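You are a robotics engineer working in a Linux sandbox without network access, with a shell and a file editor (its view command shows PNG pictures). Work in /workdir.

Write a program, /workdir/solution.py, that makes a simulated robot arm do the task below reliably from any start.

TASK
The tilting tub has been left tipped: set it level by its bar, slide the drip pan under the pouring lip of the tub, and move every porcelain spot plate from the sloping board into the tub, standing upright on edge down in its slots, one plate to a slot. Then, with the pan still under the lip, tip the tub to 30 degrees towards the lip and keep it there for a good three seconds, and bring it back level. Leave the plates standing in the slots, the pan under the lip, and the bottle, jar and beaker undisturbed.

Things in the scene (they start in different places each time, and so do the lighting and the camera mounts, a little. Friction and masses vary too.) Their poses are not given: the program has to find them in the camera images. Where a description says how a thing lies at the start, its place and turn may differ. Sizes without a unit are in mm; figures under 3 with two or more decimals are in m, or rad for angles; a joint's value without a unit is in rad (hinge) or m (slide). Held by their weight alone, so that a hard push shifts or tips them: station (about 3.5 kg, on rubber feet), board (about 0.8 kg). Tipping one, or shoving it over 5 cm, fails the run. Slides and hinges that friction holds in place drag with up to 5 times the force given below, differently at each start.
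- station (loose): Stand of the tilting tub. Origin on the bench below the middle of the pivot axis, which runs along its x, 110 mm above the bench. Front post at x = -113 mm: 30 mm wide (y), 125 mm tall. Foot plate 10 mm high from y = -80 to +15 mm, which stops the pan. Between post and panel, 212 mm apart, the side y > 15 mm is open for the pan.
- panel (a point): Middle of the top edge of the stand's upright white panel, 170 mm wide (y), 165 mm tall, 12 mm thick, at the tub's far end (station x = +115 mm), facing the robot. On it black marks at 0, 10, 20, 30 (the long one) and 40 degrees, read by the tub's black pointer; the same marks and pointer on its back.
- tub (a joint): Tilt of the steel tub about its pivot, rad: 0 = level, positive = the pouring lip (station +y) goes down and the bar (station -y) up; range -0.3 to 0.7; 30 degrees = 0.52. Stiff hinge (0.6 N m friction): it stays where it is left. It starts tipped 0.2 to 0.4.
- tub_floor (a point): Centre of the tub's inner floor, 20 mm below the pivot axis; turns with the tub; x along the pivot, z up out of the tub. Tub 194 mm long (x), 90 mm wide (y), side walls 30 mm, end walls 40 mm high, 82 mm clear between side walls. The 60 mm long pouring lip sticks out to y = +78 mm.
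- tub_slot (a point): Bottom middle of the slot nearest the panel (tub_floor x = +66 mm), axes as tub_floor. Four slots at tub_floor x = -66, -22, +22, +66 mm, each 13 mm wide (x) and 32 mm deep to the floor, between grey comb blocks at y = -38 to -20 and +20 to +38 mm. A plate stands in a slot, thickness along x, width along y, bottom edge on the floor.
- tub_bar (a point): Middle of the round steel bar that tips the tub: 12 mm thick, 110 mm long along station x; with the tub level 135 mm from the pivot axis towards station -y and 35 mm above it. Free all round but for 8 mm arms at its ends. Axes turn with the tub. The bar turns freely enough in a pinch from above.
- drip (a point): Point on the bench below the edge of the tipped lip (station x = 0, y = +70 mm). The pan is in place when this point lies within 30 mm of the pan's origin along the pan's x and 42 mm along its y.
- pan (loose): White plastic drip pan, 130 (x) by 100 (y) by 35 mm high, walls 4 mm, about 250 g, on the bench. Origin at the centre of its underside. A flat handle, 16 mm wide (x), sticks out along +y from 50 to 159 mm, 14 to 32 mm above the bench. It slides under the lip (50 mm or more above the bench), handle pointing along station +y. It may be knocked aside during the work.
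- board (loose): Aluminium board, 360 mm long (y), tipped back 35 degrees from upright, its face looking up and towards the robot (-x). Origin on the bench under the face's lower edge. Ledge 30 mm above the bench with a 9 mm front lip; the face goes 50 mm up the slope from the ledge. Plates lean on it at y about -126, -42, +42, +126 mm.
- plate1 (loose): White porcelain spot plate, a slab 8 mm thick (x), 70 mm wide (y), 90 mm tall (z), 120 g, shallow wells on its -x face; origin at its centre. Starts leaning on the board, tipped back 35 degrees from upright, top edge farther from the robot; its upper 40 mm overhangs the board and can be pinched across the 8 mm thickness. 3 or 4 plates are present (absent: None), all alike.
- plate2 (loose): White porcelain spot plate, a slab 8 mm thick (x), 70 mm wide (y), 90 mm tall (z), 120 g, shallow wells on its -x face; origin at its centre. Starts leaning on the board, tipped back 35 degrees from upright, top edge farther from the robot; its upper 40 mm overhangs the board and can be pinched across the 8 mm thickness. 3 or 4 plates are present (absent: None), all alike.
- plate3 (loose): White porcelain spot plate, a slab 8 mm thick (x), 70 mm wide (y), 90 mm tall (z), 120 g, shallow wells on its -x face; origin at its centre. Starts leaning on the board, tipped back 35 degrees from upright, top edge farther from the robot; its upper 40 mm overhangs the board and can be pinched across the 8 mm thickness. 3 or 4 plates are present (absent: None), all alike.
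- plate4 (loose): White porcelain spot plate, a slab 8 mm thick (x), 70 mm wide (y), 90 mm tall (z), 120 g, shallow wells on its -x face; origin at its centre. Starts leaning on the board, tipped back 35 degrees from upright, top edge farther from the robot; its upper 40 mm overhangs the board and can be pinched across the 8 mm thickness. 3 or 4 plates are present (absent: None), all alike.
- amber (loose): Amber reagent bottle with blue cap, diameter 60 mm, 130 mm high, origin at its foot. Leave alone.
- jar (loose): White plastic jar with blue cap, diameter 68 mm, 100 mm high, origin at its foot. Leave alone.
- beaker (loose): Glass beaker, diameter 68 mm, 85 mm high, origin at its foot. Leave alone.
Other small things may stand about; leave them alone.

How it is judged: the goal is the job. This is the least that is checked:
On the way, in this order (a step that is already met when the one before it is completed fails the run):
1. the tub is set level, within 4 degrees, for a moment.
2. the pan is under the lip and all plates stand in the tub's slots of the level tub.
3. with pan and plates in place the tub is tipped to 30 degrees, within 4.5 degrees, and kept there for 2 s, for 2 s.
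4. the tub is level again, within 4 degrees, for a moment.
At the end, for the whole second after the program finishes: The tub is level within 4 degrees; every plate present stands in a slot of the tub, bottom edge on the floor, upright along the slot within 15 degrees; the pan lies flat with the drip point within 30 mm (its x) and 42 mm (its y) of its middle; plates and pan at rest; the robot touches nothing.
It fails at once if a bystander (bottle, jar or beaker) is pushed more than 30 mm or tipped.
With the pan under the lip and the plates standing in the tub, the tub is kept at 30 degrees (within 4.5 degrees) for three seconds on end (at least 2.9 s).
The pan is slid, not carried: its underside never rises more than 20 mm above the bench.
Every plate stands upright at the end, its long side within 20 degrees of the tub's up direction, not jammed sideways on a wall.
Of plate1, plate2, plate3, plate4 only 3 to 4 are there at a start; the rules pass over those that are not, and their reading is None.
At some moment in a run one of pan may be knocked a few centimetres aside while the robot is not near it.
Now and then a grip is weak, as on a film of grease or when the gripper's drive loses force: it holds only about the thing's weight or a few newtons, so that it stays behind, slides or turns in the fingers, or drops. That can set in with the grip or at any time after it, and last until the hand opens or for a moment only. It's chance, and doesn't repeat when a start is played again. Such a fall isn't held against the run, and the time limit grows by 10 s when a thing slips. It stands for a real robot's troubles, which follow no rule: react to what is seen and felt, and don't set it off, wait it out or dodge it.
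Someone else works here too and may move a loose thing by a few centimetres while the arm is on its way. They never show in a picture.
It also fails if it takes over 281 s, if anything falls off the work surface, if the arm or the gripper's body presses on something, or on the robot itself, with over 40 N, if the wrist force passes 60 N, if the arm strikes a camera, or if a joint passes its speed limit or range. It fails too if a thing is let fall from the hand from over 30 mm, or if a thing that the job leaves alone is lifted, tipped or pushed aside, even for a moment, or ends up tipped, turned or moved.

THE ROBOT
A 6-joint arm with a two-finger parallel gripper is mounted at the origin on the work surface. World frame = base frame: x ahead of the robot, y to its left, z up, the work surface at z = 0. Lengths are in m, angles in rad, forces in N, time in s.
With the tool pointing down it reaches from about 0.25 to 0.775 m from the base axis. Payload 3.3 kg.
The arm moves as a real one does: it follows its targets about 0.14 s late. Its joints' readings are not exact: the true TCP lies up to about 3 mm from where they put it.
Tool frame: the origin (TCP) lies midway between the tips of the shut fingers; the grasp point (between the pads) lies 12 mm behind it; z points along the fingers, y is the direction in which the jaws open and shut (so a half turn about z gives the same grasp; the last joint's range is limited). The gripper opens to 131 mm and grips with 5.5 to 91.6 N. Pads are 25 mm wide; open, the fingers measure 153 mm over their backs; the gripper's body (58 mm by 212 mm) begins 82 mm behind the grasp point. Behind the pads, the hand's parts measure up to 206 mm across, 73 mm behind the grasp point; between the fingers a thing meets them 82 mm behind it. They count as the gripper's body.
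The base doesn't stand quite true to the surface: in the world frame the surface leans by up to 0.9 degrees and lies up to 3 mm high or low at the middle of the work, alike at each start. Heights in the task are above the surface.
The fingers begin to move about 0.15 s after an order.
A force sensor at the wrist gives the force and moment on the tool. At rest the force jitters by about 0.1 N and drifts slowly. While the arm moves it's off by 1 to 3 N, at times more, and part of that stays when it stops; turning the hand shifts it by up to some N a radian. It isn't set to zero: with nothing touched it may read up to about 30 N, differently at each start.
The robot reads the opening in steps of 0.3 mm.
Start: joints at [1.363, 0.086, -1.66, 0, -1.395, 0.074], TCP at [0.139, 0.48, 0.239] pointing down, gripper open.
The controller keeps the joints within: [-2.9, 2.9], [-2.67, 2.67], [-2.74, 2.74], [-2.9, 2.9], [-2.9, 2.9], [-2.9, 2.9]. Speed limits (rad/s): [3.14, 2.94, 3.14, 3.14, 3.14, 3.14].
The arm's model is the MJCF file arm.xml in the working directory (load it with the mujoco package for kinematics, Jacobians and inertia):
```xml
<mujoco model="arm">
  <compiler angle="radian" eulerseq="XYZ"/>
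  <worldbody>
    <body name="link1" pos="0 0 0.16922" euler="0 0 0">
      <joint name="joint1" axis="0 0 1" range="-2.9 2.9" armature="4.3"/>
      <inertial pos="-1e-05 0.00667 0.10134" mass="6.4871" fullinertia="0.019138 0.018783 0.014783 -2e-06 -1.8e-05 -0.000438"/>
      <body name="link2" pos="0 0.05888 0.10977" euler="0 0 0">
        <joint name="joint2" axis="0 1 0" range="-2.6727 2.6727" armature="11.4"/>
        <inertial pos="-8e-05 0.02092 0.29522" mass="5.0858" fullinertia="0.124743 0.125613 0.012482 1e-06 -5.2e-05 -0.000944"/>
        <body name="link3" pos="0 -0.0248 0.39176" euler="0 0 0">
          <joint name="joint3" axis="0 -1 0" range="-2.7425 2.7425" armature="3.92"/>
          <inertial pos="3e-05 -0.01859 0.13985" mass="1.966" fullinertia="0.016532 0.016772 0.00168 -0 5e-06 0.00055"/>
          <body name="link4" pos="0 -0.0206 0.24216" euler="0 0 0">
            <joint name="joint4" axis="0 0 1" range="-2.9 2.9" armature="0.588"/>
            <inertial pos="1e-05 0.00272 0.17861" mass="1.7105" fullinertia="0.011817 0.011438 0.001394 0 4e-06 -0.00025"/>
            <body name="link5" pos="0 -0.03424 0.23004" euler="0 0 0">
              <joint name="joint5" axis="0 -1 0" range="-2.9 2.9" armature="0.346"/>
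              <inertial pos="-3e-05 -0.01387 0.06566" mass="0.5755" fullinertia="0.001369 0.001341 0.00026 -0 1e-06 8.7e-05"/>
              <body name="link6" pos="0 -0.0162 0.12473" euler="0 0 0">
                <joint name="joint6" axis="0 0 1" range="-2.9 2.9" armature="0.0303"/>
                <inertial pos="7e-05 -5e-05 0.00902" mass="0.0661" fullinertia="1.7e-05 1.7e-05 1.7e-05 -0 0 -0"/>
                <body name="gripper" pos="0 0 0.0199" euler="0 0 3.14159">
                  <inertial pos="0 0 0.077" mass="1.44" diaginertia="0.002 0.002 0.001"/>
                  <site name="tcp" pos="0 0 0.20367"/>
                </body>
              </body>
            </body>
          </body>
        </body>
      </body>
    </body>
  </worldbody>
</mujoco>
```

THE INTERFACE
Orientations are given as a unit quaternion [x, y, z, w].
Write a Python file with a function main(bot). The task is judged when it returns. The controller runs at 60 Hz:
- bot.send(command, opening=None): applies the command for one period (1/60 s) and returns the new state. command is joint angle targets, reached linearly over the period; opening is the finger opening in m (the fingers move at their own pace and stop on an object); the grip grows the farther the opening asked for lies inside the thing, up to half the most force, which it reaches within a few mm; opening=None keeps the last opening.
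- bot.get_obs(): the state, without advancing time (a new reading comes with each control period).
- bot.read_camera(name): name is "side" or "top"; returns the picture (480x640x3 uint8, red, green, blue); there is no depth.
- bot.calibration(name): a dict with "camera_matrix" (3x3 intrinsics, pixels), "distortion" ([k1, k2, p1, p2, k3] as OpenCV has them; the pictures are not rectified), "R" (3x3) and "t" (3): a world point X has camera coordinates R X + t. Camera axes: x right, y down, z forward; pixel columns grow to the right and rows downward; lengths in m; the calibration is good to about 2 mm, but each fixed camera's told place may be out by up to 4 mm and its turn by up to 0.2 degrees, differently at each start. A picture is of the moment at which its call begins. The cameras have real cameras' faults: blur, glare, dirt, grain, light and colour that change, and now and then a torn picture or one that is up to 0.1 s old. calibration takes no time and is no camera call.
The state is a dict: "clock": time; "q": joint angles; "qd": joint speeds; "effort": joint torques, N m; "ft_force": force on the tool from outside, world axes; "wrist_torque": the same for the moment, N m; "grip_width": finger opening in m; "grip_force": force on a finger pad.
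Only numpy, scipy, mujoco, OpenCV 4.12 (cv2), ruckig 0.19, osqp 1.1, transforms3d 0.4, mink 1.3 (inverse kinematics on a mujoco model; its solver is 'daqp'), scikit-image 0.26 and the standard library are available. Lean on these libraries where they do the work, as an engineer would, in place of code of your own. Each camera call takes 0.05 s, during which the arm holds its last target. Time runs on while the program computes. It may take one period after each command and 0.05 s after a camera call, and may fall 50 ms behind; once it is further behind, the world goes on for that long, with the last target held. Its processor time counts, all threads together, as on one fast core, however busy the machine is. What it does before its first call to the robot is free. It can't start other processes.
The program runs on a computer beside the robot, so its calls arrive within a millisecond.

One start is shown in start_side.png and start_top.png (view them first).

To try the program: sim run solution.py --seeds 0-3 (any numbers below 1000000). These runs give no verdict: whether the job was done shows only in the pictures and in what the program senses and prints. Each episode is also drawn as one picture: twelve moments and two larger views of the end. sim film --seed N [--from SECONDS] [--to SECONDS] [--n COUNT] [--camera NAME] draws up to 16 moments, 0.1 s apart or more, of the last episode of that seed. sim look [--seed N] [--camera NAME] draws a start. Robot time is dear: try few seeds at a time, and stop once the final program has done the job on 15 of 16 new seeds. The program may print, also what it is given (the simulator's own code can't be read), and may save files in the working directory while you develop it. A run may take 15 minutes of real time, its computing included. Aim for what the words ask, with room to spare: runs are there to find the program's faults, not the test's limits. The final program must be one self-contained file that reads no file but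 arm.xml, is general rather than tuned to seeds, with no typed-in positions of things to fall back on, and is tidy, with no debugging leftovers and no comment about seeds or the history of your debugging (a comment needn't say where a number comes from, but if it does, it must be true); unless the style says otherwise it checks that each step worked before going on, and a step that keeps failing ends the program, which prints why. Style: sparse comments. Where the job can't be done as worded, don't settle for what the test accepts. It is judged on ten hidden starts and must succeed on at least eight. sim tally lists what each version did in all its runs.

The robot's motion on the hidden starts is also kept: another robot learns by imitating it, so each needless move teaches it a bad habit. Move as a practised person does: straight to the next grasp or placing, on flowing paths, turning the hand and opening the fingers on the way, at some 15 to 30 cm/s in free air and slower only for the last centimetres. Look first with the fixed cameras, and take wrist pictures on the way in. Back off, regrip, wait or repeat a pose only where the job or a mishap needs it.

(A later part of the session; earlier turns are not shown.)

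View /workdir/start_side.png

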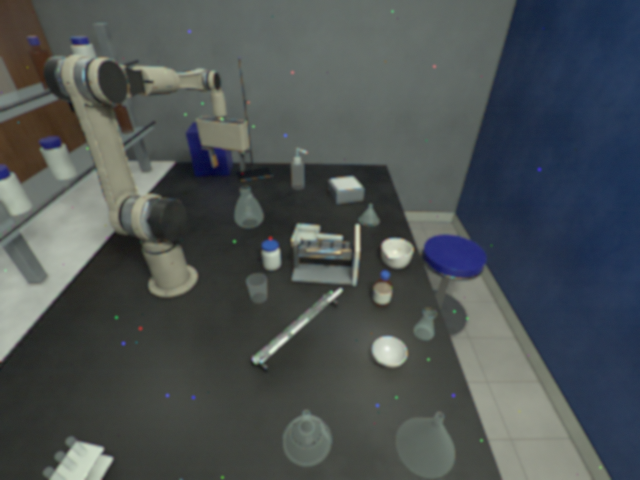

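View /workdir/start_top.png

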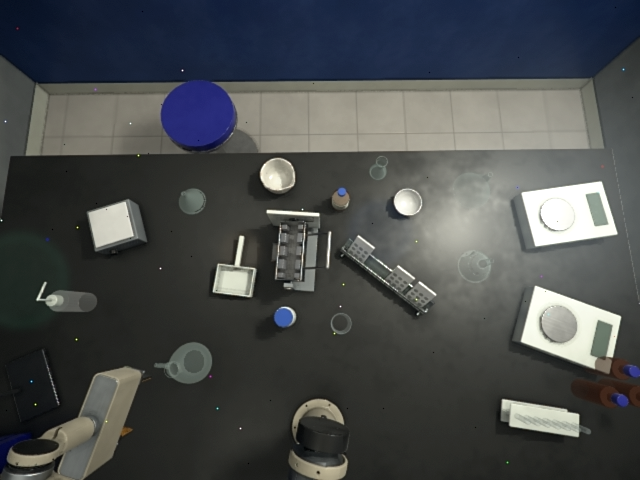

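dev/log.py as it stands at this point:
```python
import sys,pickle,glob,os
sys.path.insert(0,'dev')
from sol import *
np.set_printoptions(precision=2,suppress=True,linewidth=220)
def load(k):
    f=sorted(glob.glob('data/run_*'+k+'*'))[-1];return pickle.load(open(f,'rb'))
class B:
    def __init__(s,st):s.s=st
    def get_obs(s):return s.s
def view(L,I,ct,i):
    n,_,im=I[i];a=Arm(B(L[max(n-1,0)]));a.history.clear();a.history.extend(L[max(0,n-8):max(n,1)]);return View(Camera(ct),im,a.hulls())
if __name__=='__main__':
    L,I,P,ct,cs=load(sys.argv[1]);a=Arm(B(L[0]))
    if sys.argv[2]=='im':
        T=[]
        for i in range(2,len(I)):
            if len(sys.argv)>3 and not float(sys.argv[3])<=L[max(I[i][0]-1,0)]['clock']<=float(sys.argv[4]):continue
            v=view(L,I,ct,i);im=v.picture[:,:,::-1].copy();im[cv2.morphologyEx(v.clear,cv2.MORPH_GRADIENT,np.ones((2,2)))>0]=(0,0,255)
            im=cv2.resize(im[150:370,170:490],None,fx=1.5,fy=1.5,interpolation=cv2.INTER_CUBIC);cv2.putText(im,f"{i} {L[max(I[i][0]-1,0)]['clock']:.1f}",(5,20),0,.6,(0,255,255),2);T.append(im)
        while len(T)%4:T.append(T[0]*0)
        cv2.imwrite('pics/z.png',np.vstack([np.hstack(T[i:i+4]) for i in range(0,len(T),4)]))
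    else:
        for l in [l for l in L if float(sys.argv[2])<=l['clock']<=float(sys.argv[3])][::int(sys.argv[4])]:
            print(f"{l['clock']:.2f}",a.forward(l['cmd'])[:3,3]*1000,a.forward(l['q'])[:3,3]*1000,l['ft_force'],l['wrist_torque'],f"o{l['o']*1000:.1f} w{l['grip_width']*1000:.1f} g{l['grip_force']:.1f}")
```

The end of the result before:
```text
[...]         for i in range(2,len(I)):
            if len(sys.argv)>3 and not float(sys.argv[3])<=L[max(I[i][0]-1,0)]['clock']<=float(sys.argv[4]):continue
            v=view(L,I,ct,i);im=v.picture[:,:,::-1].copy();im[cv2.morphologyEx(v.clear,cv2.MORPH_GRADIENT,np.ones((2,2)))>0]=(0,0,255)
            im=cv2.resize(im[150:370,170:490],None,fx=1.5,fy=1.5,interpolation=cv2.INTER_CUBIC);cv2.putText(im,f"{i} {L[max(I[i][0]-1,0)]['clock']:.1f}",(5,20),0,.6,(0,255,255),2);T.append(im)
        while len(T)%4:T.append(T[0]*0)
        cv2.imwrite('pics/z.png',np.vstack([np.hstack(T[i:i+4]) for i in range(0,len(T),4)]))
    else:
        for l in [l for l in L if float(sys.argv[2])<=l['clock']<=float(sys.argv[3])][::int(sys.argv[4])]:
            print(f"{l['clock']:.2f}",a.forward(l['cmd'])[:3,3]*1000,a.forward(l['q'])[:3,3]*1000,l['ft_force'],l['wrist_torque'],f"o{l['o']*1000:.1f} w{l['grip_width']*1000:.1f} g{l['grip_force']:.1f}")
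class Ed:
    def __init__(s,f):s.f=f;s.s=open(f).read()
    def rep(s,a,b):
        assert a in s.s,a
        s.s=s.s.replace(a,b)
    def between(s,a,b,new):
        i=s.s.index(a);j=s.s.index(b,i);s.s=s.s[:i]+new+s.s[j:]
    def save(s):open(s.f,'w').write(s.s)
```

```bash
cd /workdir && sed -n '722,790p' dev/p2.py; cat dev/t3.py; python - <<'E'
import sys;sys.path.insert(0,'dev')
from log import *
for k in ('592.82','531.72','576.61','569.22'):
    L,I,P,ct,cs=load(k);print('==',k)
    for t,a in P:
        if t<30: print(f'{t:.2f}',*a)
E
```

```text
                           np.c_[xy, start[2] * (1 - ease(s, late, 0.85))]))
        for _, route in sorted(routes, key=lambda r: r[0]):
            path = S @ np.array([planar(v) for v in route])
            gap = clearance(path, PAN_POINTS, blocks)
            wanted = np.minimum(0.02, np.minimum(gap[0] + 0.02 * s, gap[-1] + 0.03 * (1 - s)))
            tried.append(((gap - wanted).min(), path))
            if tried[-1][0] > -0.002:
                break
        return max(tried, key=lambda t: t[0])[1]

    def pan_grasp(self):
        """The hand in the pan's frame, and the thickness pinched: the handle, or a wall if that is hemmed in."""
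        route = self.pan_route()
        path = np.array([*[shift(z=z) @ route[0] for z in (0.03, 0.06, 0.09)], *route])
        grasps = [(shift(0, 0.115, 0.014) @ DOWN, 0.016),
                  *[(shift(x, 0.025, 0.018) @ turn(X, -0.25) @ DOWN, 0.004) for x in (-0.063, 0.063)]]
        room = [min(0.018, clearance(path @ grasp, HAND, self.fixtures()).min()) for grasp, _ in grasps]
        print('  slide', self.pan_offset(), room)  # DEV
        if max(room) < 0.004:
            raise Mishap('there is no room to take hold of the pan')
        return grasps[np.argmax(room)]

    def slide_pan(self):
        arm = self.arm
        grasp = thickness = None

        def above():
            nonlocal grasp, thickness
            grasp, thickness = self.pan_grasp()
            arm.opening = thickness + 0.028
            return shift(z=0.035) @ planar(self.pan) @ grasp

        def moved():
            view = self.look()
            return self.check_pan(view) | self.check_station(view)

        self.approach(above, moved)
        with arm.feeling(6):
            arm.move(planar(self.pan) @ grasp, GRASP_SPEED, 0.03)
            arm.opening = thickness + 0.016
            arm.wait(0.25)
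        # A light pinch, eased up a little, lets the pan droop and slide on the bench without jamming.
        arm.pinch(thickness, 0.0004)
        self.pan, view = self.pan_in_hand(grasp), self.look()
        if view.visible(pan_edges(self.pan)[:, :3]).mean() > 0.4:
            self.register_by_pan(view, grasp[:3, 3])
        held = inv(planar(self.pan)) @ arm.aim
        path = self.pan_route() @ held
        with arm.feeling(22):
            arm.follow(shift(z=0.003) @ path, 0.15, 0.02, 0.3, wrist=1.0)
            arm.move(shift(z=0.0005) @ path[-1], 0.02)
            arm.wait(0.35)
        if arm.state['grip_force'] < 0.6:
            raise Mishap('the pan slipped out of the fingers')
        self.pan, self.pinched = self.pan_in_hand(grasp), grasp[:3, 3]
        self.register_after_slide(self.look())
        arm.release(thickness + 0.02)
        arm.move(shift(z=0.03) @ arm.aim, 0.15, 0.15)

    # The plates

    def plate_grasp(self, plate):
        """The hand in the plate's frame, swung in the plate's plane only if the reach needs it."""
        def grasp(roll):
            return shift(z=0.027 + 0.008 * abs(roll)) @ turn(X, roll) @ shift(z=-0.012) @ DOWN

        def strain(roll):
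            return max(self.arm.stretch(plate @ shift(z=0.016) @ grasp(roll)), 0.84) + 0.005 * abs(roll)


import random
_send=Rec.send
def send(s,q,o=None):
    if not hasattr(s,'a'):
        s.a=Arm(s.b);s.n=0;s.left=0;s.was=False;s.done=False;s.y=random.uniform(*YR);s.k=random.choice((1,2,3))
    st=s.b.get_obs();hold=o is not None and abs(o-.006)<1e-6 and st['grip_force']>20
    p=s.a.forward(st['q'])[:3,3]
    if hold and not s.was and p[1]<-.08:s.n+=1
    s.was=hold
    if hold and s.n==s.k and not s.done and p[2]>.14 and p[1]>s.y: s.done=True;s.left=TICKS;print('INJECT',p)
    if s.left>0:s.left-=1;o=.0095
    return _send(s,q,o)
Rec.send=send
== 592.82
0.00 [ 0.62  0.17 -0.13  0.  ] [0.44 0.33 4.56] [ 0.47 -0.21 -0.57  0.13 -0.04 -0.13] [array([ 0.8 , -0.06]), array([0.39, 0.16])]
5.37   press [-0.4 -1.4 -0.8  0.4 -0.5 -0.9 -0.9  7.   6.7  6.6  7.3  7.3  7.6 -0.6 -1.1 -0.8 -0.4 -0.9 -0.7 -0.9 -0.8] [-0.16 -0.48 -1.39]
5.37 levelling the tub: the fingers missed the bar
8.97   tilts {np.float64(0.39), np.float64(0.46)} [(array([0.43]), np.float32(0.20709878)), (array([0.45]), np.float32(0.2261433))] 1.0
8.97   station [-0.93  2.11  3.63 29.75] 0.22706944
8.97   board [ 0.47 -0.21 -0.57  0.13 -0.04 -0.13] [] [-0.066, -0.022, 0.022]
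8.97   stock [ 0.62  0.17 -0.13  0.  ] [0, 0, 0, 0] [-0.17  0.15 -1.6 ]
11.72 the station has been moved (side) [ 0.62  0.17 -0.13  0.  ]
14.30   press [ 0.5 -0.1  0.5  0.1  0.8 -0.1 -0.2  0.5  0.6  0.2  0.8  0.4  0.7  5.7  6.5  6.6  6.4  6.6  6.9  6.5  6.4] [-0.08 -0.95 -0.68]
14.50   slide [-0.2   0.13 -1.6 ] [np.float64(0.0), 0.018, np.float64(0.0)]
17.88   pan miss [-2.97 -0.02] -0.013746090168488267 0.5565217391304348 0.8425904
17.88   camera offset [-0.44 -2.93]
23.38   pan miss [48.43 16.88] -0.12534469766445558 1.0 0.71014535
24.32   station [  1.21  -1.76   0.85 -39.67] 0.5975485
24.32 the pan has been moved [ 0.68  0.25 -0.24] [ 0.04  0.09 -0.11]
24.32 loading plate 1: the tub is not level
27.58   tilts {np.float64(-0.04), np.float64(-0.06)} [(array([-0.05]), np.float32(0.70765626)), (array([-0.05]), np.float32(0.70707583))] 1.0
27.58   station [ 0.03 -2.01 -2.31 33.43] 0.73583746
27.58   board [ 0.46 -0.21 -0.57  0.13 -0.04 -0.13] [] [-0.066, -0.022, 0.022]
27.58   stock [ 0.62  0.17 -0.13  0.  ] [0, 0, 0, 0] [ 0.04  0.09 -0.11]
27.58   slide [ 0.04  0.09 -0.11] [0.018, 0.018, np.float64(0.010930876307025703)]
== 531.72
0.00 [ 0.52  0.09 -0.13 -0.  ] [0.49 0.33 4.77] [ 0.44 -0.28 -0.86  0.13  0.04 -0.04] [array([ 0.8 , -0.12]), array([0.33, 0.14])]
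4.92   press [-1.1 -1.2 -0.   0.  -0.6 -1.3 -1.2  7.1  7.6  8.1  8.3  8.6  8.3  8.1  8.2  7.7  7.9] [-0.35 -2.07 -0.23]
5.12   slide [-0.07  0.22 -1.39] [0.018, 0.018, np.float64(0.002764089452408122)]
8.56   pan miss [-2.07  0.11] 0.00025729430335275083 0.6 0.84410024
8.56   camera offset [ 0.11 -2.06]
10.97   pan miss [  3.93 -22.6 ] 0.04673801799785805 0.782608695652174 0.5792708
14.82   station [-0.01  0.03 -0.1   1.67] 0.74980783
14.82 the pan has been moved [ 0.59  0.2  -0.22] [ 0.04  0.11 -0.09]
15.38   plate [-2.7  -0.1   0.03] 45.368993282318115 0.007905 [-1.21  1.17  4.37]
16.39 INJECT [ 0.56 -0.2   0.19]
17.04 loading plate 1: the plate slipped out of the fingers
20.39   tilts {np.float64(0.0), np.float64(-0.1)} [(array([-0.]), np.float32(0.6925186)), (array([-0.]), np.float32(0.69244885))] 1.0
20.39   station [  0.17   0.38  -1.06 -14.71] 0.6903536
20.39   lying 0.50926733 [ 0.77 -0.33 -0.09] 0.004
20.39   board [ 0.44 -0.27 -0.86  0.04 -0.04] [] [-0.066, -0.022]
20.39   stock [ 0.52  0.09 -0.13 -0.  ] [0, 0, 0, 0] [ 0.04  0.11 -0.09]
20.39   slide [ 0.04  0.11 -0.09] [0.018, 0.018, np.float64(0.01093087630702573)]
26.79   pan miss [ 5.98 -0.5 ] -0.02763803377048682 0.782608695652174 0.82691705
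26.79   camera offset [-5.83  1.3 ]
28.16   pan miss [-0.7   4.11] -0.001863881639119505 0.782608695652174 0.82255256
28.16   camera offset [ 0.7  -0.07]
== 576.61
0.00 [0.54 0.08 0.   0.  ] [0.37 0.32 4.5 ] [ 0.42 -0.26 -0.62  0.13  0.04 -0.05] [array([ 0.77, -0.06]), array([0.38, 0.13])]
3.42 the station has been moved (side) [0.54 0.08 0.   0.  ]
5.62   press [ 0.5  0.6  0.8  0.8  0.7  0.6  0.6 10.2 11.6 11.8 11.6 11.7 11.5 11.8 11.7 10.9 10.9 10.7] [ 0.17 -1.29  0.42]
5.82   slide [-0.17  0.24 -1.79] [0.018, np.float64(0.015157713864582508), np.float64(0.0)]
5.97 sliding the pan: the hand met something
9.30   tilts {np.float64(0.0), np.float64(-0.06)} [(array([0.02]), np.float32(0.7121942)), (array([-0.03]), np.float32(0.67678463))] 1.0
9.30   station [  0.99   1.07  -0.57 -10.48] 0.75291324
9.30   board [ 0.42 -0.26 -0.62  0.13  0.04 -0.04] [] [-0.066, -0.022, 0.022]
9.30   stock [0.54 0.08 0.   0.  ] [0, 0, 0, 0] [-0.17  0.24 -1.79]
9.30   slide [-0.17  0.24 -1.79] [0.018, np.float64(0.01618474823500145), np.float64(0.0)]
14.56   pan miss [2.35 0.05] -0.012137651892195622 0.4782608695652174 0.8417071
14.56   camera offset [0.49 2.3 ]
17.57   pan miss [  1.13 -23.76] -0.016692953618718698 0.782608695652174 0.45574802
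21.23   station [-0.34  0.05  0.44  1.78] 0.7239659
21.76   plate [-2.44 -0.02 -0.13] 45.723461508750916 0.007905 [-1.98  1.73  0.95]
22.56 INJECT [ 0.52 -0.17  0.14]
23.21 loading plate 1: the plate slipped out of the fingers
26.54   tilts {np.float64(0.0), np.float64(-0.26)} [(array([0.01]), np.float32(0.72323406)), (array([-0.26]), np.float32(0.5966853))] 1.0
26.54   station [ 0.51 -0.16 -1.65  3.79] 0.72830504
26.54   lying 0.82692385 [ 0.44 -0.09 -0.03] 0.004
26.54   board [ 0.42 -0.26 -0.62  0.04 -0.05] [] [-0.066, -0.022, 0.022]
26.54   stock [0.54 0.08 0.   0.  ] [0, 0, 0, 0] [0.   0.08 0.01]
== 569.22
0.00 [ 0.56  0.09 -0.12  0.  ] [0.49 0.29 4.81] [ 0.48 -0.19 -0.54  0.13  0.05 -0.04 -0.13] [array([ 0.74, -0.09]), array([0.34, 0.14])]
5.29   press [-0.2 -1.1 -0.4  0.6  0.   0.4  0.   8.1  8.3  8.6  8.5  8.8  8.5  9.1  8.8  8.9  9.   8.5  8.3] [-0.23 -2.24 -0.03]
5.49   slide [-0.1   0.18 -1.34] [0.018, 0.018, np.float64(0.0)]
8.78   pan miss [-3.99 -0.27] 0.0081688704835996 0.5826086956521739 0.7630006
8.78   camera offset [ 0.41 -3.97]
11.12   pan miss [  4.5  -34.53] 0.07424559389061561 0.782608695652174 0.38127238
14.62   station [ 0.21  0.34 -0.63 -4.32] 0.67116857
15.18   plate [-3.28 -0.1   0.15] 45.54061710834503 0.007905 [-2.78  1.33  7.72]
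15.88 loading plate 1: the plate slipped out of the fingers
18.93   tilts {np.float64(-0.0), np.float64(-0.02)} [(array([0.02]), np.float32(0.65951085)), (array([0.02]), np.float32(0.6595204))] 1.0
18.93   station [-0.08  0.11  0.26 -3.03] 0.6608026
18.93   board [ 0.48 -0.19 -0.54  0.12  0.04 -0.04 -0.13] [] [-0.066, -0.022, 0.022]
18.93   stock [ 0.56  0.09 -0.12  0.  ] [0, 0, 0, 0] [-0.    0.08 -0.01]
22.36   station [ 0.07 -0.08 -0.08 -2.55] 0.6714712
22.91   plate [-3.49 -0.11  0.1 ] 45.07181525230408 0.007905 [-3.03  1.37  9.33]
23.71 INJECT [ 0.58 -0.1   0.14]
24.36 loading plate 1: the plate slipped out of the fingers
27.68   tilts {np.float64(-0.0), np.float64(-0.06)} [(array([0.01]), np.float32(0.5926181)), (array([0.01]), np.float32(0.58881503))] 1.0
27.68   station [-0.17  0.07 -0.98  0.31] 0.59214276
27.68   lying 0.7180886 [ 0.47 -0.04 -1.77] 0.004
27.68   board [ 0.48 -0.19 -0.55  0.04 -0.04 -0.13] [] [-0.066, -0.022, 0.022]
27.68   stock [ 0.56  0.09 -0.12  0.  ] [0, 0, 0, 0] [-0.    0.08 -0.01]
```

```bash
cd /workdir && export OMP_NUM_THREADS=1; python dev/log.py 592.82 im 0 28; cp pics/z.png pics/z1.png; python dev/log.py 531.72 im 0 21; cp pics/z.png pics/z2.png;  python dev/log.py 569.22 im 0 20; cp pics/z.png pics/z3.png; python dev/log.py 592.82 17.5 24.5 12
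```

View /workdir/pics/z1.png

View /workdir/pics/z3.png

```text
17.50 [471.32 383.8   18.  ] [471.26 383.81  18.  ] [-1.86 -4.04  0.38] [-0.01 -0.32  0.12] o8.7 w16.1 g0.0
17.70 [471.32 383.8   18.  ] [471.28 383.83  17.99] [-1.91 -4.17  0.33] [-0.04 -0.28  0.14] o3.6 w8.2 g0.2
17.95 [471.27 383.88  17.99] [471.26 383.88  17.99] [-1.83 -4.2   0.76] [-0.01 -0.28  0.14] o3.6 w3.8 g14.3
18.15 [472.57 383.79  20.07] [471.26 383.88  17.99] [-1.86 -4.1   0.69] [-0.01 -0.28  0.14] o3.6 w3.8 g14.2
18.35 [486.61 383.52  21.01] [472.98 385.2   19.25] [-3.15 -4.07 -2.02] [ 0.14 -0.32  0.1 ] o3.6 w3.8 g15.3
18.55 [503.23 384.21  20.97] [490.58 386.31  20.65] [-2.25 -3.99 -1.74] [ 0.2  -0.46  0.14] o3.6 w3.8 g14.9
18.75 [512.46 382.25  20.94] [506.53 383.77  19.28] [-2.3  -5.21 -2.17] [ 0.26 -0.46  0.17] o3.6 w3.8 g14.4
18.95 [518.99 376.47  20.93] [514.6  380.65  19.02] [-2.45 -3.85 -1.72] [ 0.33 -0.34  0.15] o3.6 w3.8 g14.3
19.15 [525.18 366.75  20.94] [521.18 374.06  19.45] [-2.05 -4.85 -1.99] [ 0.44 -0.27  0.16] o3.6 w3.8 g15.0
19.35 [532.54 353.04  20.95] [526.73 362.44  17.98] [-2.4  -2.93  6.74] [ 0.3  -0.03  0.09] o3.6 w3.8 g14.3
19.55 [542.61 334.91  20.96] [534.7  347.75  18.  ] [-1.89 -5.78  0.97] [ 0.34 -0.12  0.1 ] o3.6 w3.8 g14.2
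19.75 [557.17 311.84  20.98] [544.36 330.71  18.  ] [-2.03 -4.65  0.03] [ 0.45 -0.08  0.09] o3.6 w3.8 g14.2
19.95 [568.44 292.67  20.99] [558.38 308.37  18.29] [-2.21 -5.01 -0.07] [ 0.46 -0.05  0.11] o3.6 w3.8 g14.2
20.15 [569.95 282.4   20.47] [567.42 290.65  18.64] [-2.1  -5.44 -1.4 ] [0.48 0.03 0.11] o3.6 w3.8 g14.4
20.35 [569.93 281.46  18.53] [569.21 282.5   19.13] [-2.23 -5.25 -1.91] [0.48 0.09 0.11] o3.6 w3.8 g14.7
20.60 [569.93 281.46  18.49] [569.78 281.89  18.5 ] [-2.66 -4.79 -2.04] [0.51 0.09 0.09] o24.0 w3.8 g14.5
20.80 [569.93 281.46  18.64] [570.04 281.51  18.54] [-2.56 -4.93  0.18] [ 0.35 -0.03  0.09] o24.0 w19.6 g0.0
21.00 [569.97 281.48  30.55] [570.62 281.79  20.1 ] [-3.33 -5.01 -0.6 ] [ 0.36 -0.04  0.09] o32.0 w24.0 g0.0
21.20 [570.14 280.53  64.76] [568.78 279.29  38.36] [-2.71 -5.19 -0.83] [ 0.37 -0.02  0.09] o32.0 w29.3 g0.0
21.40 [570.43 271.47 115.54] [570.57 278.06  80.25] [-2.8  -5.59 -0.02] [ 0.41 -0.05  0.11] o32.0 w31.9 g0.0
21.60 [571.01 248.25 166.17] [571.18 265.   132.27] [-1.87 -5.19  0.68] [ 0.4  -0.03  0.09] o32.0 w31.9 g0.0
21.80 [571.92 211.55 208.06] [571.82 237.71 180.85] [-2.52 -4.56  0.2 ] [ 0.38 -0.05  0.1 ] o32.0 w31.9 g0.0
22.00 [573.07 164.8  238.42] [572.82 197.63 219.44] [-2.58 -4.35 -0.37] [ 0.33 -0.11  0.1 ] o32.0 w31.9 g0.0
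22.20 [574.37 112.06 256.6 ] [574.02 148.71 246.13] [-2.8  -5.33  1.21] [ 0.25 -0.19  0.1 ] o32.0 w31.9 g0.0
22.40 [575.74  56.62 262.8 ] [575.33  94.89 262.4 ] [-3.   -2.87  1.49] [ 0.15 -0.26  0.11] o32.0 w31.9 g0.0
22.60 [577.12   1.18 256.81] [576.88  39.2  267.26] [-2.31 -4.2   1.83] [ 0.04 -0.33  0.12] o32.0 w31.9 g0.0
22.80 [578.42 -51.01 237.44] [578.3  -15.63 257.03] [-2.03 -4.1   1.92] [-0.07 -0.37  0.13] o32.0 w31.9 g0.0
23.00 [579.48 -94.45 202.99] [579.4  -65.91 233.24] [-2.39 -3.78  1.68] [-0.19 -0.43  0.15] o32.0 w31.9 g0.0
23.20 [ 580.08 -120.74  155.79] [ 580.43 -105.24  195.89] [-3.14 -4.99  1.43] [-0.27 -0.4   0.16] o32.0 w31.9 g0.0
23.45 [ 580.1  -127.18  120.74] [ 581.33 -124.79  139.67] [-2.85 -4.86 -0.6 ] [-0.28 -0.47  0.15] o32.0 w31.9 g0.0
23.65 [ 577.78 -126.09  111.2 ] [ 580.41 -126.66  120.4 ] [-2.37 -4.26  1.46] [-0.21 -0.46  0.13] o32.0 w31.9 g0.0
23.85 [ 571.26 -121.87   99.81] [ 575.14 -124.96  107.75] [-2.9  -4.64  1.05] [-0.24 -0.46  0.13] o32.0 w31.9 g0.0
24.05 [ 564.6  -117.57   88.19] [ 569.18 -120.7    95.28] [-2.08 -5.07  1.05] [-0.28 -0.55  0.14] o18.0 w31.9 g0.0
24.25 [ 561.22 -115.41   82.35] [ 563.08 -116.75   84.34] [-2.95 -4.15  0.79] [-0.31 -0.63  0.13] o18.0 w22.4 g0.0
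24.50 [ 561.2  -115.39   82.3 ] [ 561.05 -115.48   81.89] [-2.64 -4.41  1.38] [-0.31 -0.61  0.14] o18.0 w18.1 g0.0
```

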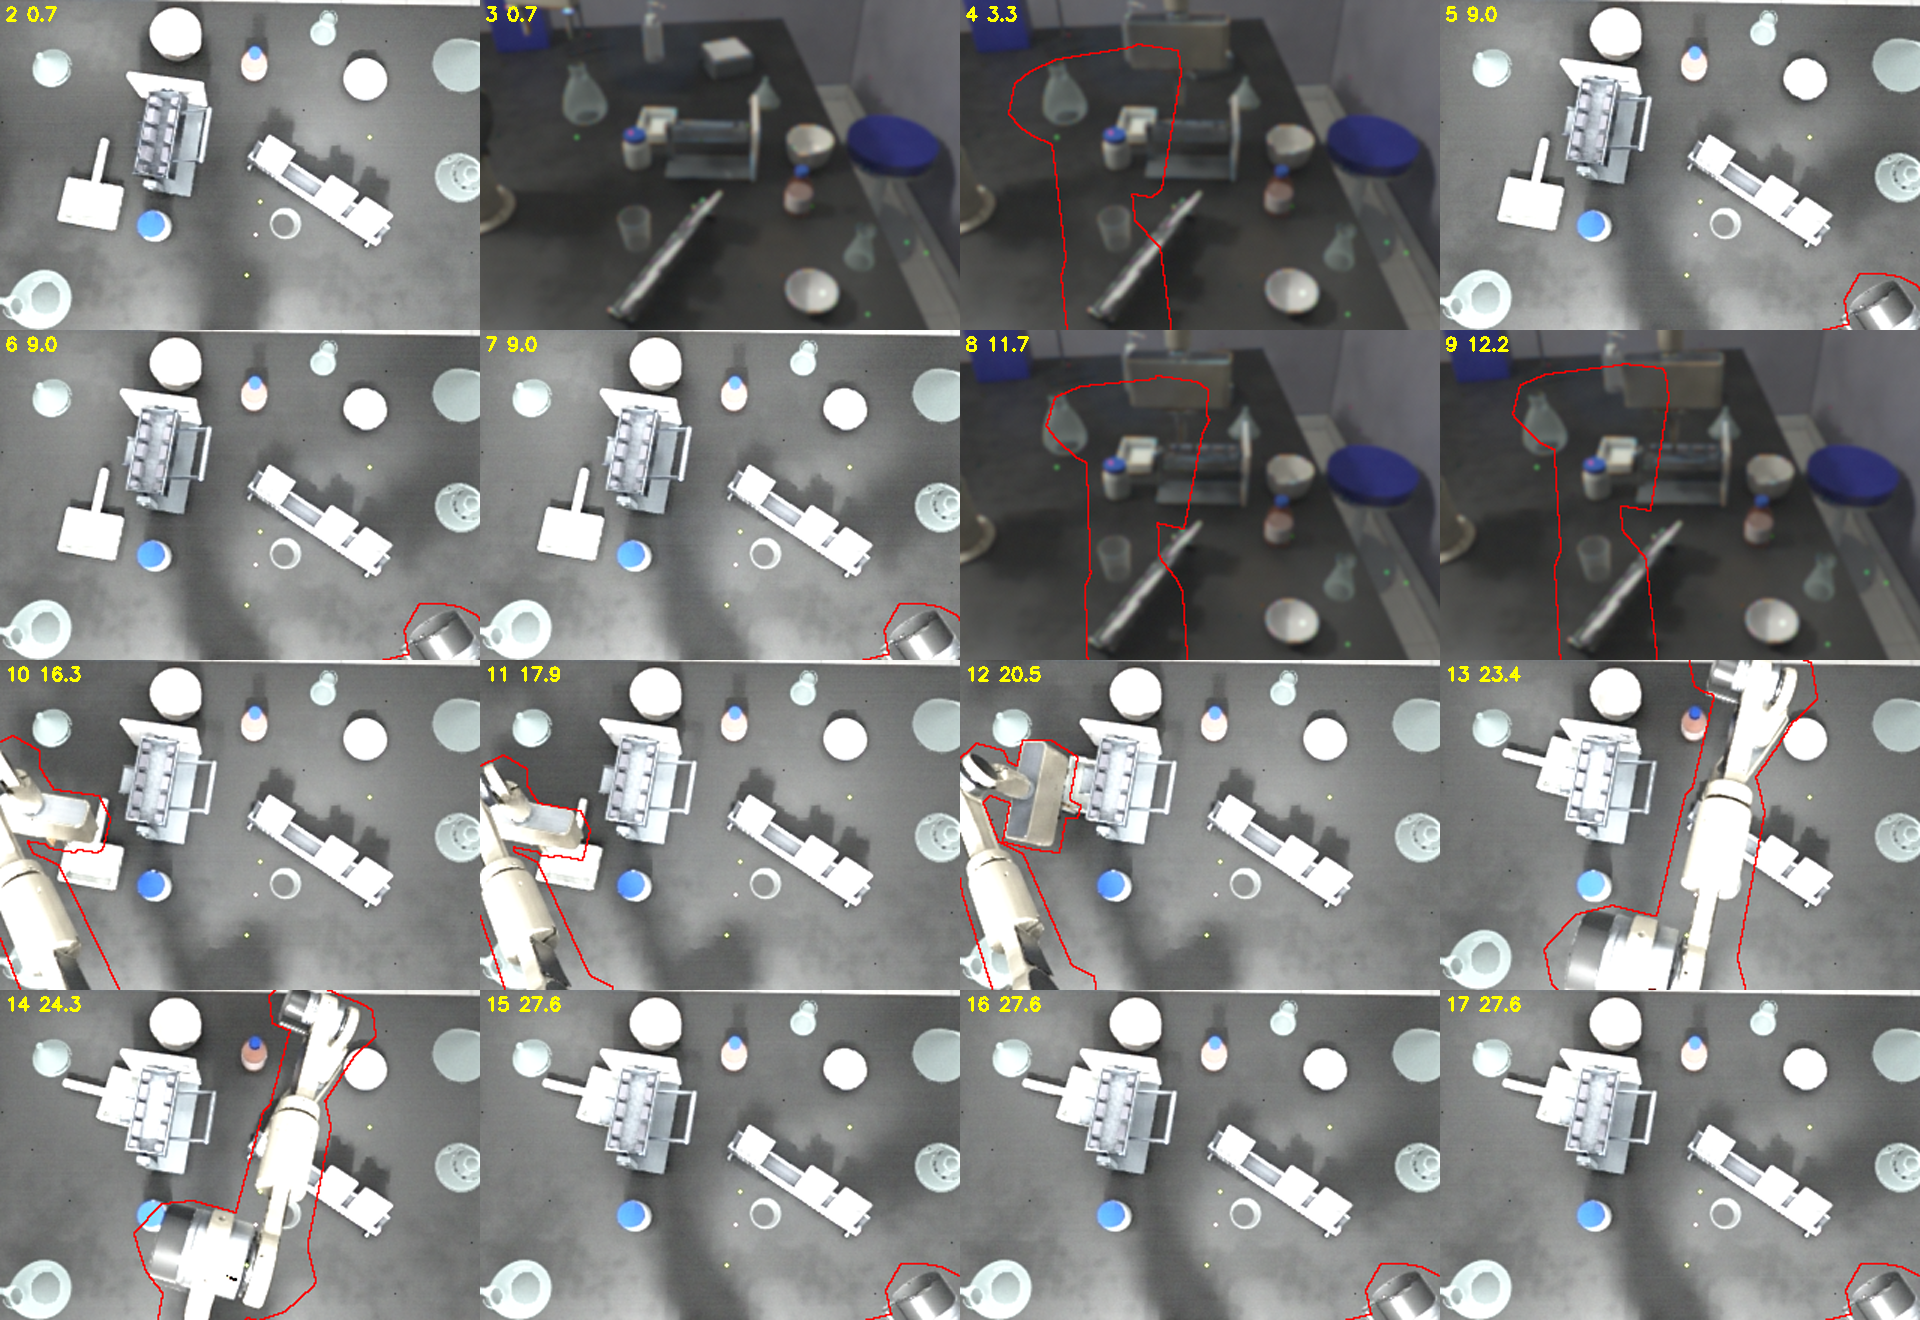

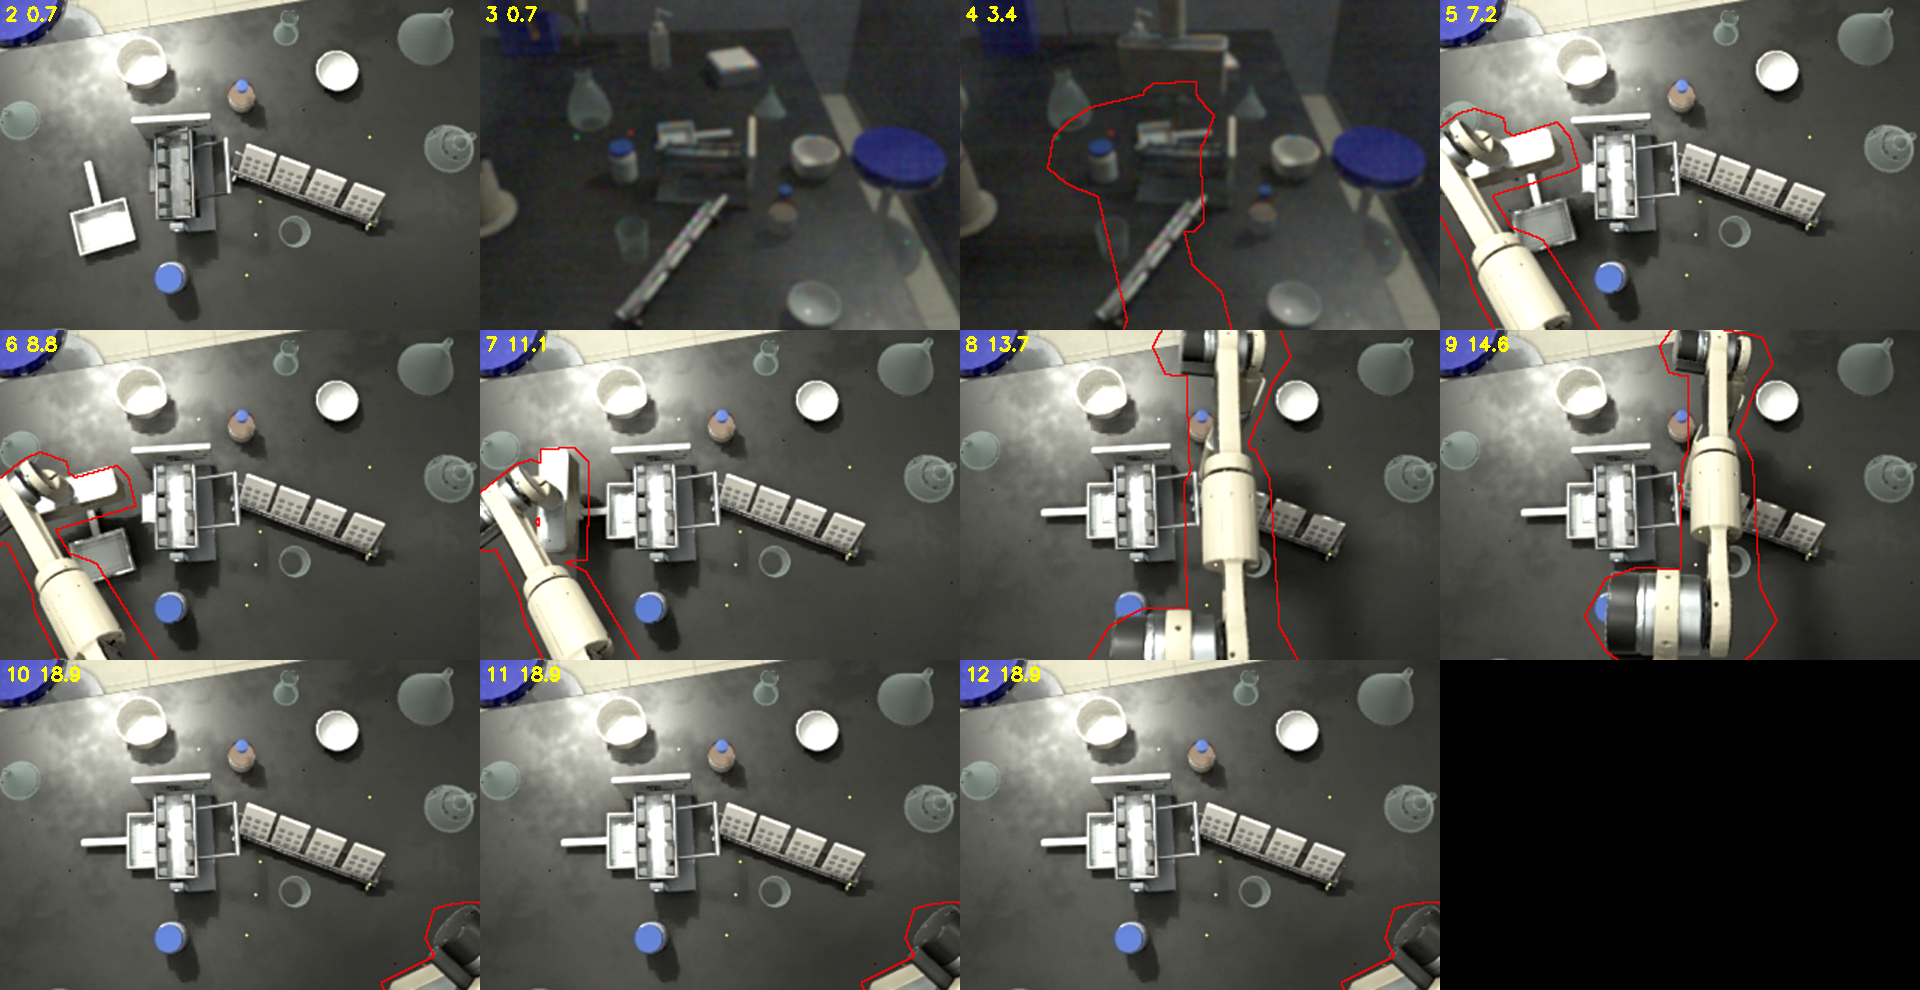

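```bash
cd /workdir && export OMP_NUM_THREADS=1; python dev/log.py 592.82 3.3 5.4 4; ls -t data | head -30; cat > dev/x1.py <<'E'
import sys;sys.path.insert(0,'dev')
from log import *
np.set_printoptions(precision=4)
L,I,P,ct,cs=load('592.82')
v0=view(L,I,ct,2);v=view(L,I,ct,5)
st=P[0][1][0].copy();print(st)
st=v0.fit(station_things,np.r_[st[:3],.39],STATION_STEPS,rounds=7)[0];print(st)
for t in (0,.1,.2,.3,.39):
    s=np.r_[st[:3],t]
    print(t,v.search(station_edges,[s],.004)[0],v.search(station_edges,around(s,np.linspace(-.2,.2,15)),.06)[0])
E
python dev/x1.py
```

```text
3.33 [575.7   42.91 229.01] [568.04  49.25 241.18] [-2.41 -6.08 -0.41] [-0.09 -0.08  0.09] o0.0 w0.5 g0.0
3.40 [576.67  41.92 225.58] [571.74  45.24 234.96] [-2.3  -5.39  0.24] [-0.05 -0.03  0.09] o0.0 w0.5 g0.0
3.47 [576.84  41.75 223.21] [573.98  43.51 230.91] [-2.67 -4.7  -0.1 ] [-0.03  0.01  0.09] o0.0 w0.5 g0.0
3.53 [576.85  41.75 219.75] [576.11  42.92 228.66] [-2.58 -4.75  0.31] [-0.01  0.02  0.08] o0.0 w0.5 g0.0
3.60 [576.86  41.75 215.2 ] [577.92  42.83 226.87] [-2.57 -4.62  1.16] [ 0.   -0.    0.09] o0.0 w0.5 g0.0
3.67 [576.86  41.75 210.5 ] [578.51  42.8  223.39] [-2.66 -4.6   1.02] [-0.    0.    0.09] o0.0 w0.5 g0.0
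3.73 [576.85  41.74 206.19] [578.07  42.67 218.22] [-2.66 -4.69  0.27] [0.   0.03 0.09] o0.0 w0.5 g0.0
3.80 [576.83  41.6  202.62] [577.38  42.48 212.57] [-3.12 -5.03 -0.09] [0.02 0.03 0.09] o0.0 w0.5 g0.0
3.87 [576.75  40.93 199.72] [576.9   42.24 207.48] [-2.59 -4.45  0.23] [0.01 0.03 0.08] o0.0 w0.5 g0.0
3.93 [576.58  39.6  197.15] [576.69  41.83 203.39] [-3.12 -4.46  0.15] [0.02 0.03 0.09] o0.0 w0.5 g0.0
4.00 [576.38  37.94 194.68] [576.64  41.01 200.21] [-2.77 -4.09  2.32] [0.2  0.03 0.09] o0.0 w0.5 g1.6
4.07 [576.17  36.29 192.19] [576.59  39.54 198.16] [-5.08 -3.54  7.48] [0.12 0.55 0.08] o0.0 w0.5 g3.5
4.13 [575.97  34.69 189.66] [576.44  38.   196.11] [-5.77 -3.99  7.6 ] [0.   0.69 0.08] o0.0 w0.5 g3.6
4.20 [575.78  33.14 187.09] [576.22  36.32 193.74] [-5.21 -5.04  7.7 ] [-0.13  0.71  0.08] o0.0 w0.5 g3.8
4.27 [575.6   31.65 184.5 ] [576.    34.57 191.24] [-6.14 -5.37  7.6 ] [-0.17  0.74  0.08] o0.0 w0.5 g3.8
4.33 [575.42  30.22 181.87] [575.79  32.87 188.66] [-6.13 -6.03  8.6 ] [-0.26  0.77  0.07] o0.0 w0.5 g3.9
4.40 [575.25  28.84 179.21] [575.58  31.23 186.08] [-6.63 -6.25  8.42] [-0.34  0.79  0.07] o0.0 w0.5 g4.0
4.47 [575.09  27.52 176.53] [575.38  29.65 183.46] [-6.66 -6.6   8.25] [-0.43  0.81  0.08] o0.0 w0.5 g4.0
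4.53 [574.93  26.26 173.81] [575.19  28.13 180.8 ] [-6.56 -7.12  8.72] [-0.52  0.84  0.07] o0.0 w0.5 g4.0
4.60 [574.78  25.05 171.07] [575.    26.67 178.13] [-6.44 -7.05  8.98] [-0.59  0.86  0.07] o0.0 w0.5 g4.1
4.67 [574.64  23.91 168.3 ] [575.46  25.63 174.98] [-2.54 -4.24  0.4 ] [0.03 0.   0.09] o0.0 w0.5 g0.0
4.73 [574.51  22.82 165.51] [575.16  24.55 171.63] [-2.67 -4.86 -0.18] [0.02 0.01 0.09] o0.0 w0.5 g0.0
4.80 [574.38  21.8  162.7 ] [574.72  23.45 168.48] [-2.76 -4.94  0.16] [0.01 0.02 0.1 ] o0.0 w0.5 g0.0
4.87 [574.26  20.83 159.86] [574.57  22.39 165.59] [-2.81 -4.72  0.56] [0.01 0.02 0.09] o0.0 w0.5 g0.0
4.93 [574.15  19.94 157.06] [574.48  21.38 162.8 ] [-2.67 -4.5   0.42] [0.01 0.02 0.09] o0.0 w0.5 g0.0
5.00 [574.05  19.17 154.47] [574.38  20.41 160.03] [-2.66 -4.47  0.35] [0.01 0.02 0.08] o0.0 w0.5 g0.0
5.07 [573.97  18.54 152.23] [574.25  19.53 157.29] [-3.05 -4.59  0.09] [0.02 0.02 0.09] o0.0 w0.5 g0.0
5.13 [573.91  18.09 150.53] [574.1   18.76 154.72] [-3.06 -4.75  0.43] [-0.    0.03  0.08] o0.0 w0.5 g0.0
5.20 [573.88  17.85 149.62] [573.95  18.26 152.48] [-2.63 -4.92  0.2 ] [0.01 0.03 0.09] o0.0 w0.5 g0.0
5.27 [573.87  17.79 149.39] [573.81  17.96 150.8 ] [-2.72 -4.82  0.07] [0.01 0.01 0.09] o0.0 w0.5 g0.0
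5.33 [573.87  17.78 149.38] [573.75  17.76 149.84] [-2.74 -4.8   0.2 ] [-0.    0.02  0.1 ] o0.0 w0.5 g0.0
5.40 [573.87  17.78 149.38] [573.81  17.7  149.51] [-2.66 -4.74  0.33] [0.01 0.02 0.09] o0.0 w0.5 g0.0
run_1799220592.82.pkl
run_1799220576.61.pkl
run_1799220569.22.pkl
run_1799220531.72.pkl
run_1799220474.88.pkl
run_1799220463.30.pkl
run_1799220462.47.pkl
run_1799220457.34.pkl
run_1799220354.10.pkl
run_1799220326.82.pkl
run_1799220321.57.pkl
run_1799220314.30.pkl
run_1799220167.39.pkl
run_1799220135.39.pkl
run_1799220132.00.pkl
run_1799220111.21.pkl
run_1799219923.14.pkl
run_1799219862.52.pkl
run_1799219862.09.pkl
run_1799219852.17.pkl
run_1799219752.23.pkl
run_1799219750.20.pkl
run_1799219749.16.pkl
run_1799219745.52.pkl
run_1799219559.07.pkl
run_1799219556.48.pkl
run_1799219555.61.pkl
run_1799219543.80.pkl
run_1799219101.77.pkl
run_1799219079.48.pkl
[ 0.6183  0.1662 -0.1253  0.    ]
[ 0.6181  0.1664 -0.1376  0.4464]
0 (np.float32(0.30442587), array([ 0.6216,  0.17  , -0.1376,  0.    ])) (np.float32(0.36701888), array([ 0.6248,  0.1839, -0.109 ,  0.    ]))
0.1 (np.float32(0.35885617), array([ 0.6216,  0.17  , -0.1376,  0.1   ])) (np.float32(0.45552626), array([ 0.6215,  0.1734, -0.1376,  0.1   ]))
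0.2 (np.float32(0.5299288), array([ 0.6216,  0.17  , -0.1376,  0.2   ])) (np.float32(0.5345161), array([ 0.6216,  0.17  , -0.109 ,  0.2   ]))
0.3 (np.float32(0.45292985), array([ 0.6216,  0.1665, -0.1376,  0.3   ])) (np.float32(0.47172877), array([ 0.6216,  0.1665, -0.109 ,  0.3   ]))
0.39 (np.float32(0.25123912), array([ 0.6217,  0.1631, -0.1376,  0.39  ])) (np.float32(0.42702836), array([ 0.6184,  0.1528, -0.1376,  0.39  ]))
```

```bash
cd /workdir && export OMP_NUM_THREADS=1; cat > dev/x1.py <<'E'
import sys;sys.path.insert(0,'dev')
from log import *
np.set_printoptions(precision=4)
L,I,P,ct,cs=load('592.82')
v0=view(L,I,ct,2);v=view(L,I,ct,5)
st=np.array([.618,.15,-.13,.39])
st=v0.fit(station_things,st,STATION_STEPS,rounds=9);print(st);st=st[0]
for t in (0.1,.2,.3): print(v.fit(station_things,np.r_[.62,.167,-.13,t],STATION_STEPS,rounds=9))
s0=view(L,I,cs,3)
import types
def sc(self,earlier,things,centre):
        def texture(view):
            image = contrast(cv2.GaussianBlur(np.sqrt(view.grey[window] + 10), (5, 5), 0.8))
            return cv2.resize(np.tanh(image / 0.3) * view.clear[window], None, fx=2, fy=2)
        n = 32
        _, _, window, own = self.silhouette(things, n // 2 + 3)
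        template = texture(earlier) * cv2.resize(cv2.dilate(own.clip(0, 1), np.ones((5, 5))), None, fx=2, fy=2)
        score = cv2.matchTemplate(texture(self), template[n:-n, n:-n], cv2.TM_CCORR_NORMED)
        _, best, _, at = cv2.minMaxLoc(score)
        print(best,score[n,n],score[n - 2:n + 3, n - 2:n + 3].max(),np.array(at)-n,(self.camera.unproject(self.camera.project(centre) + (np.array(at) - n) / 2, centre[2]) - centre)[:2])
        print(np.round(score[n-10:n+11,at[0]],2))
for i in (4,8,9): sc(view(L,I,cs,i),s0,station_things(st),np.r_[st[:2],.11])
cv2.imwrite('pics/z.png',np.hstack([cv2.resize((view(L,I,cs,i).picture[170:290,250:380,::-1]*1.8).clip(0,255).astype('uint8'),None,fx=5,fy=5,interpolation=cv2.INTER_CUBIC) for i in (3,4,8)]))
E
python dev/x1.py
```

View /workdir/pics/z.png

```text
(array([ 0.6168,  0.1487, -0.1211,  0.3839]), np.float32(0.25326854))
(array([ 0.6212,  0.1677, -0.1231,  0.0878]), np.float32(0.58104545))
(array([ 0.6213,  0.1691, -0.1249,  0.2134]), np.float32(0.77087235))
(array([ 0.6213,  0.169 , -0.1254,  0.2142]), np.float32(0.76878214))
0.7402695417404175 0.7396529 0.74026954 [ 0 -1] [0.0003 0.0035]
[0.02 0.05 0.1  0.18 0.28 0.4  0.52 0.62 0.7  0.74 0.74 0.7  0.63 0.54 0.44 0.35 0.27 0.2  0.16 0.14 0.13]
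0.5449197292327881 -0.1414991 0.020946201 [14 -7] [0.0301 0.0222]
[0.47 0.51 0.53 0.54 0.54 0.51 0.48 0.43 0.37 0.32 0.28 0.25 0.23 0.22 0.22 0.22 0.22 0.21 0.21 0.2  0.2 ]
0.5612882375717163 -0.13639157 0.035657354 [14 -7] [0.0301 0.0222]
[0.49 0.53 0.55 0.56 0.55 0.52 0.47 0.42 0.35 0.3  0.25 0.21 0.19 0.18 0.18 0.19 0.2  0.21 0.22 0.22 0.22]
```

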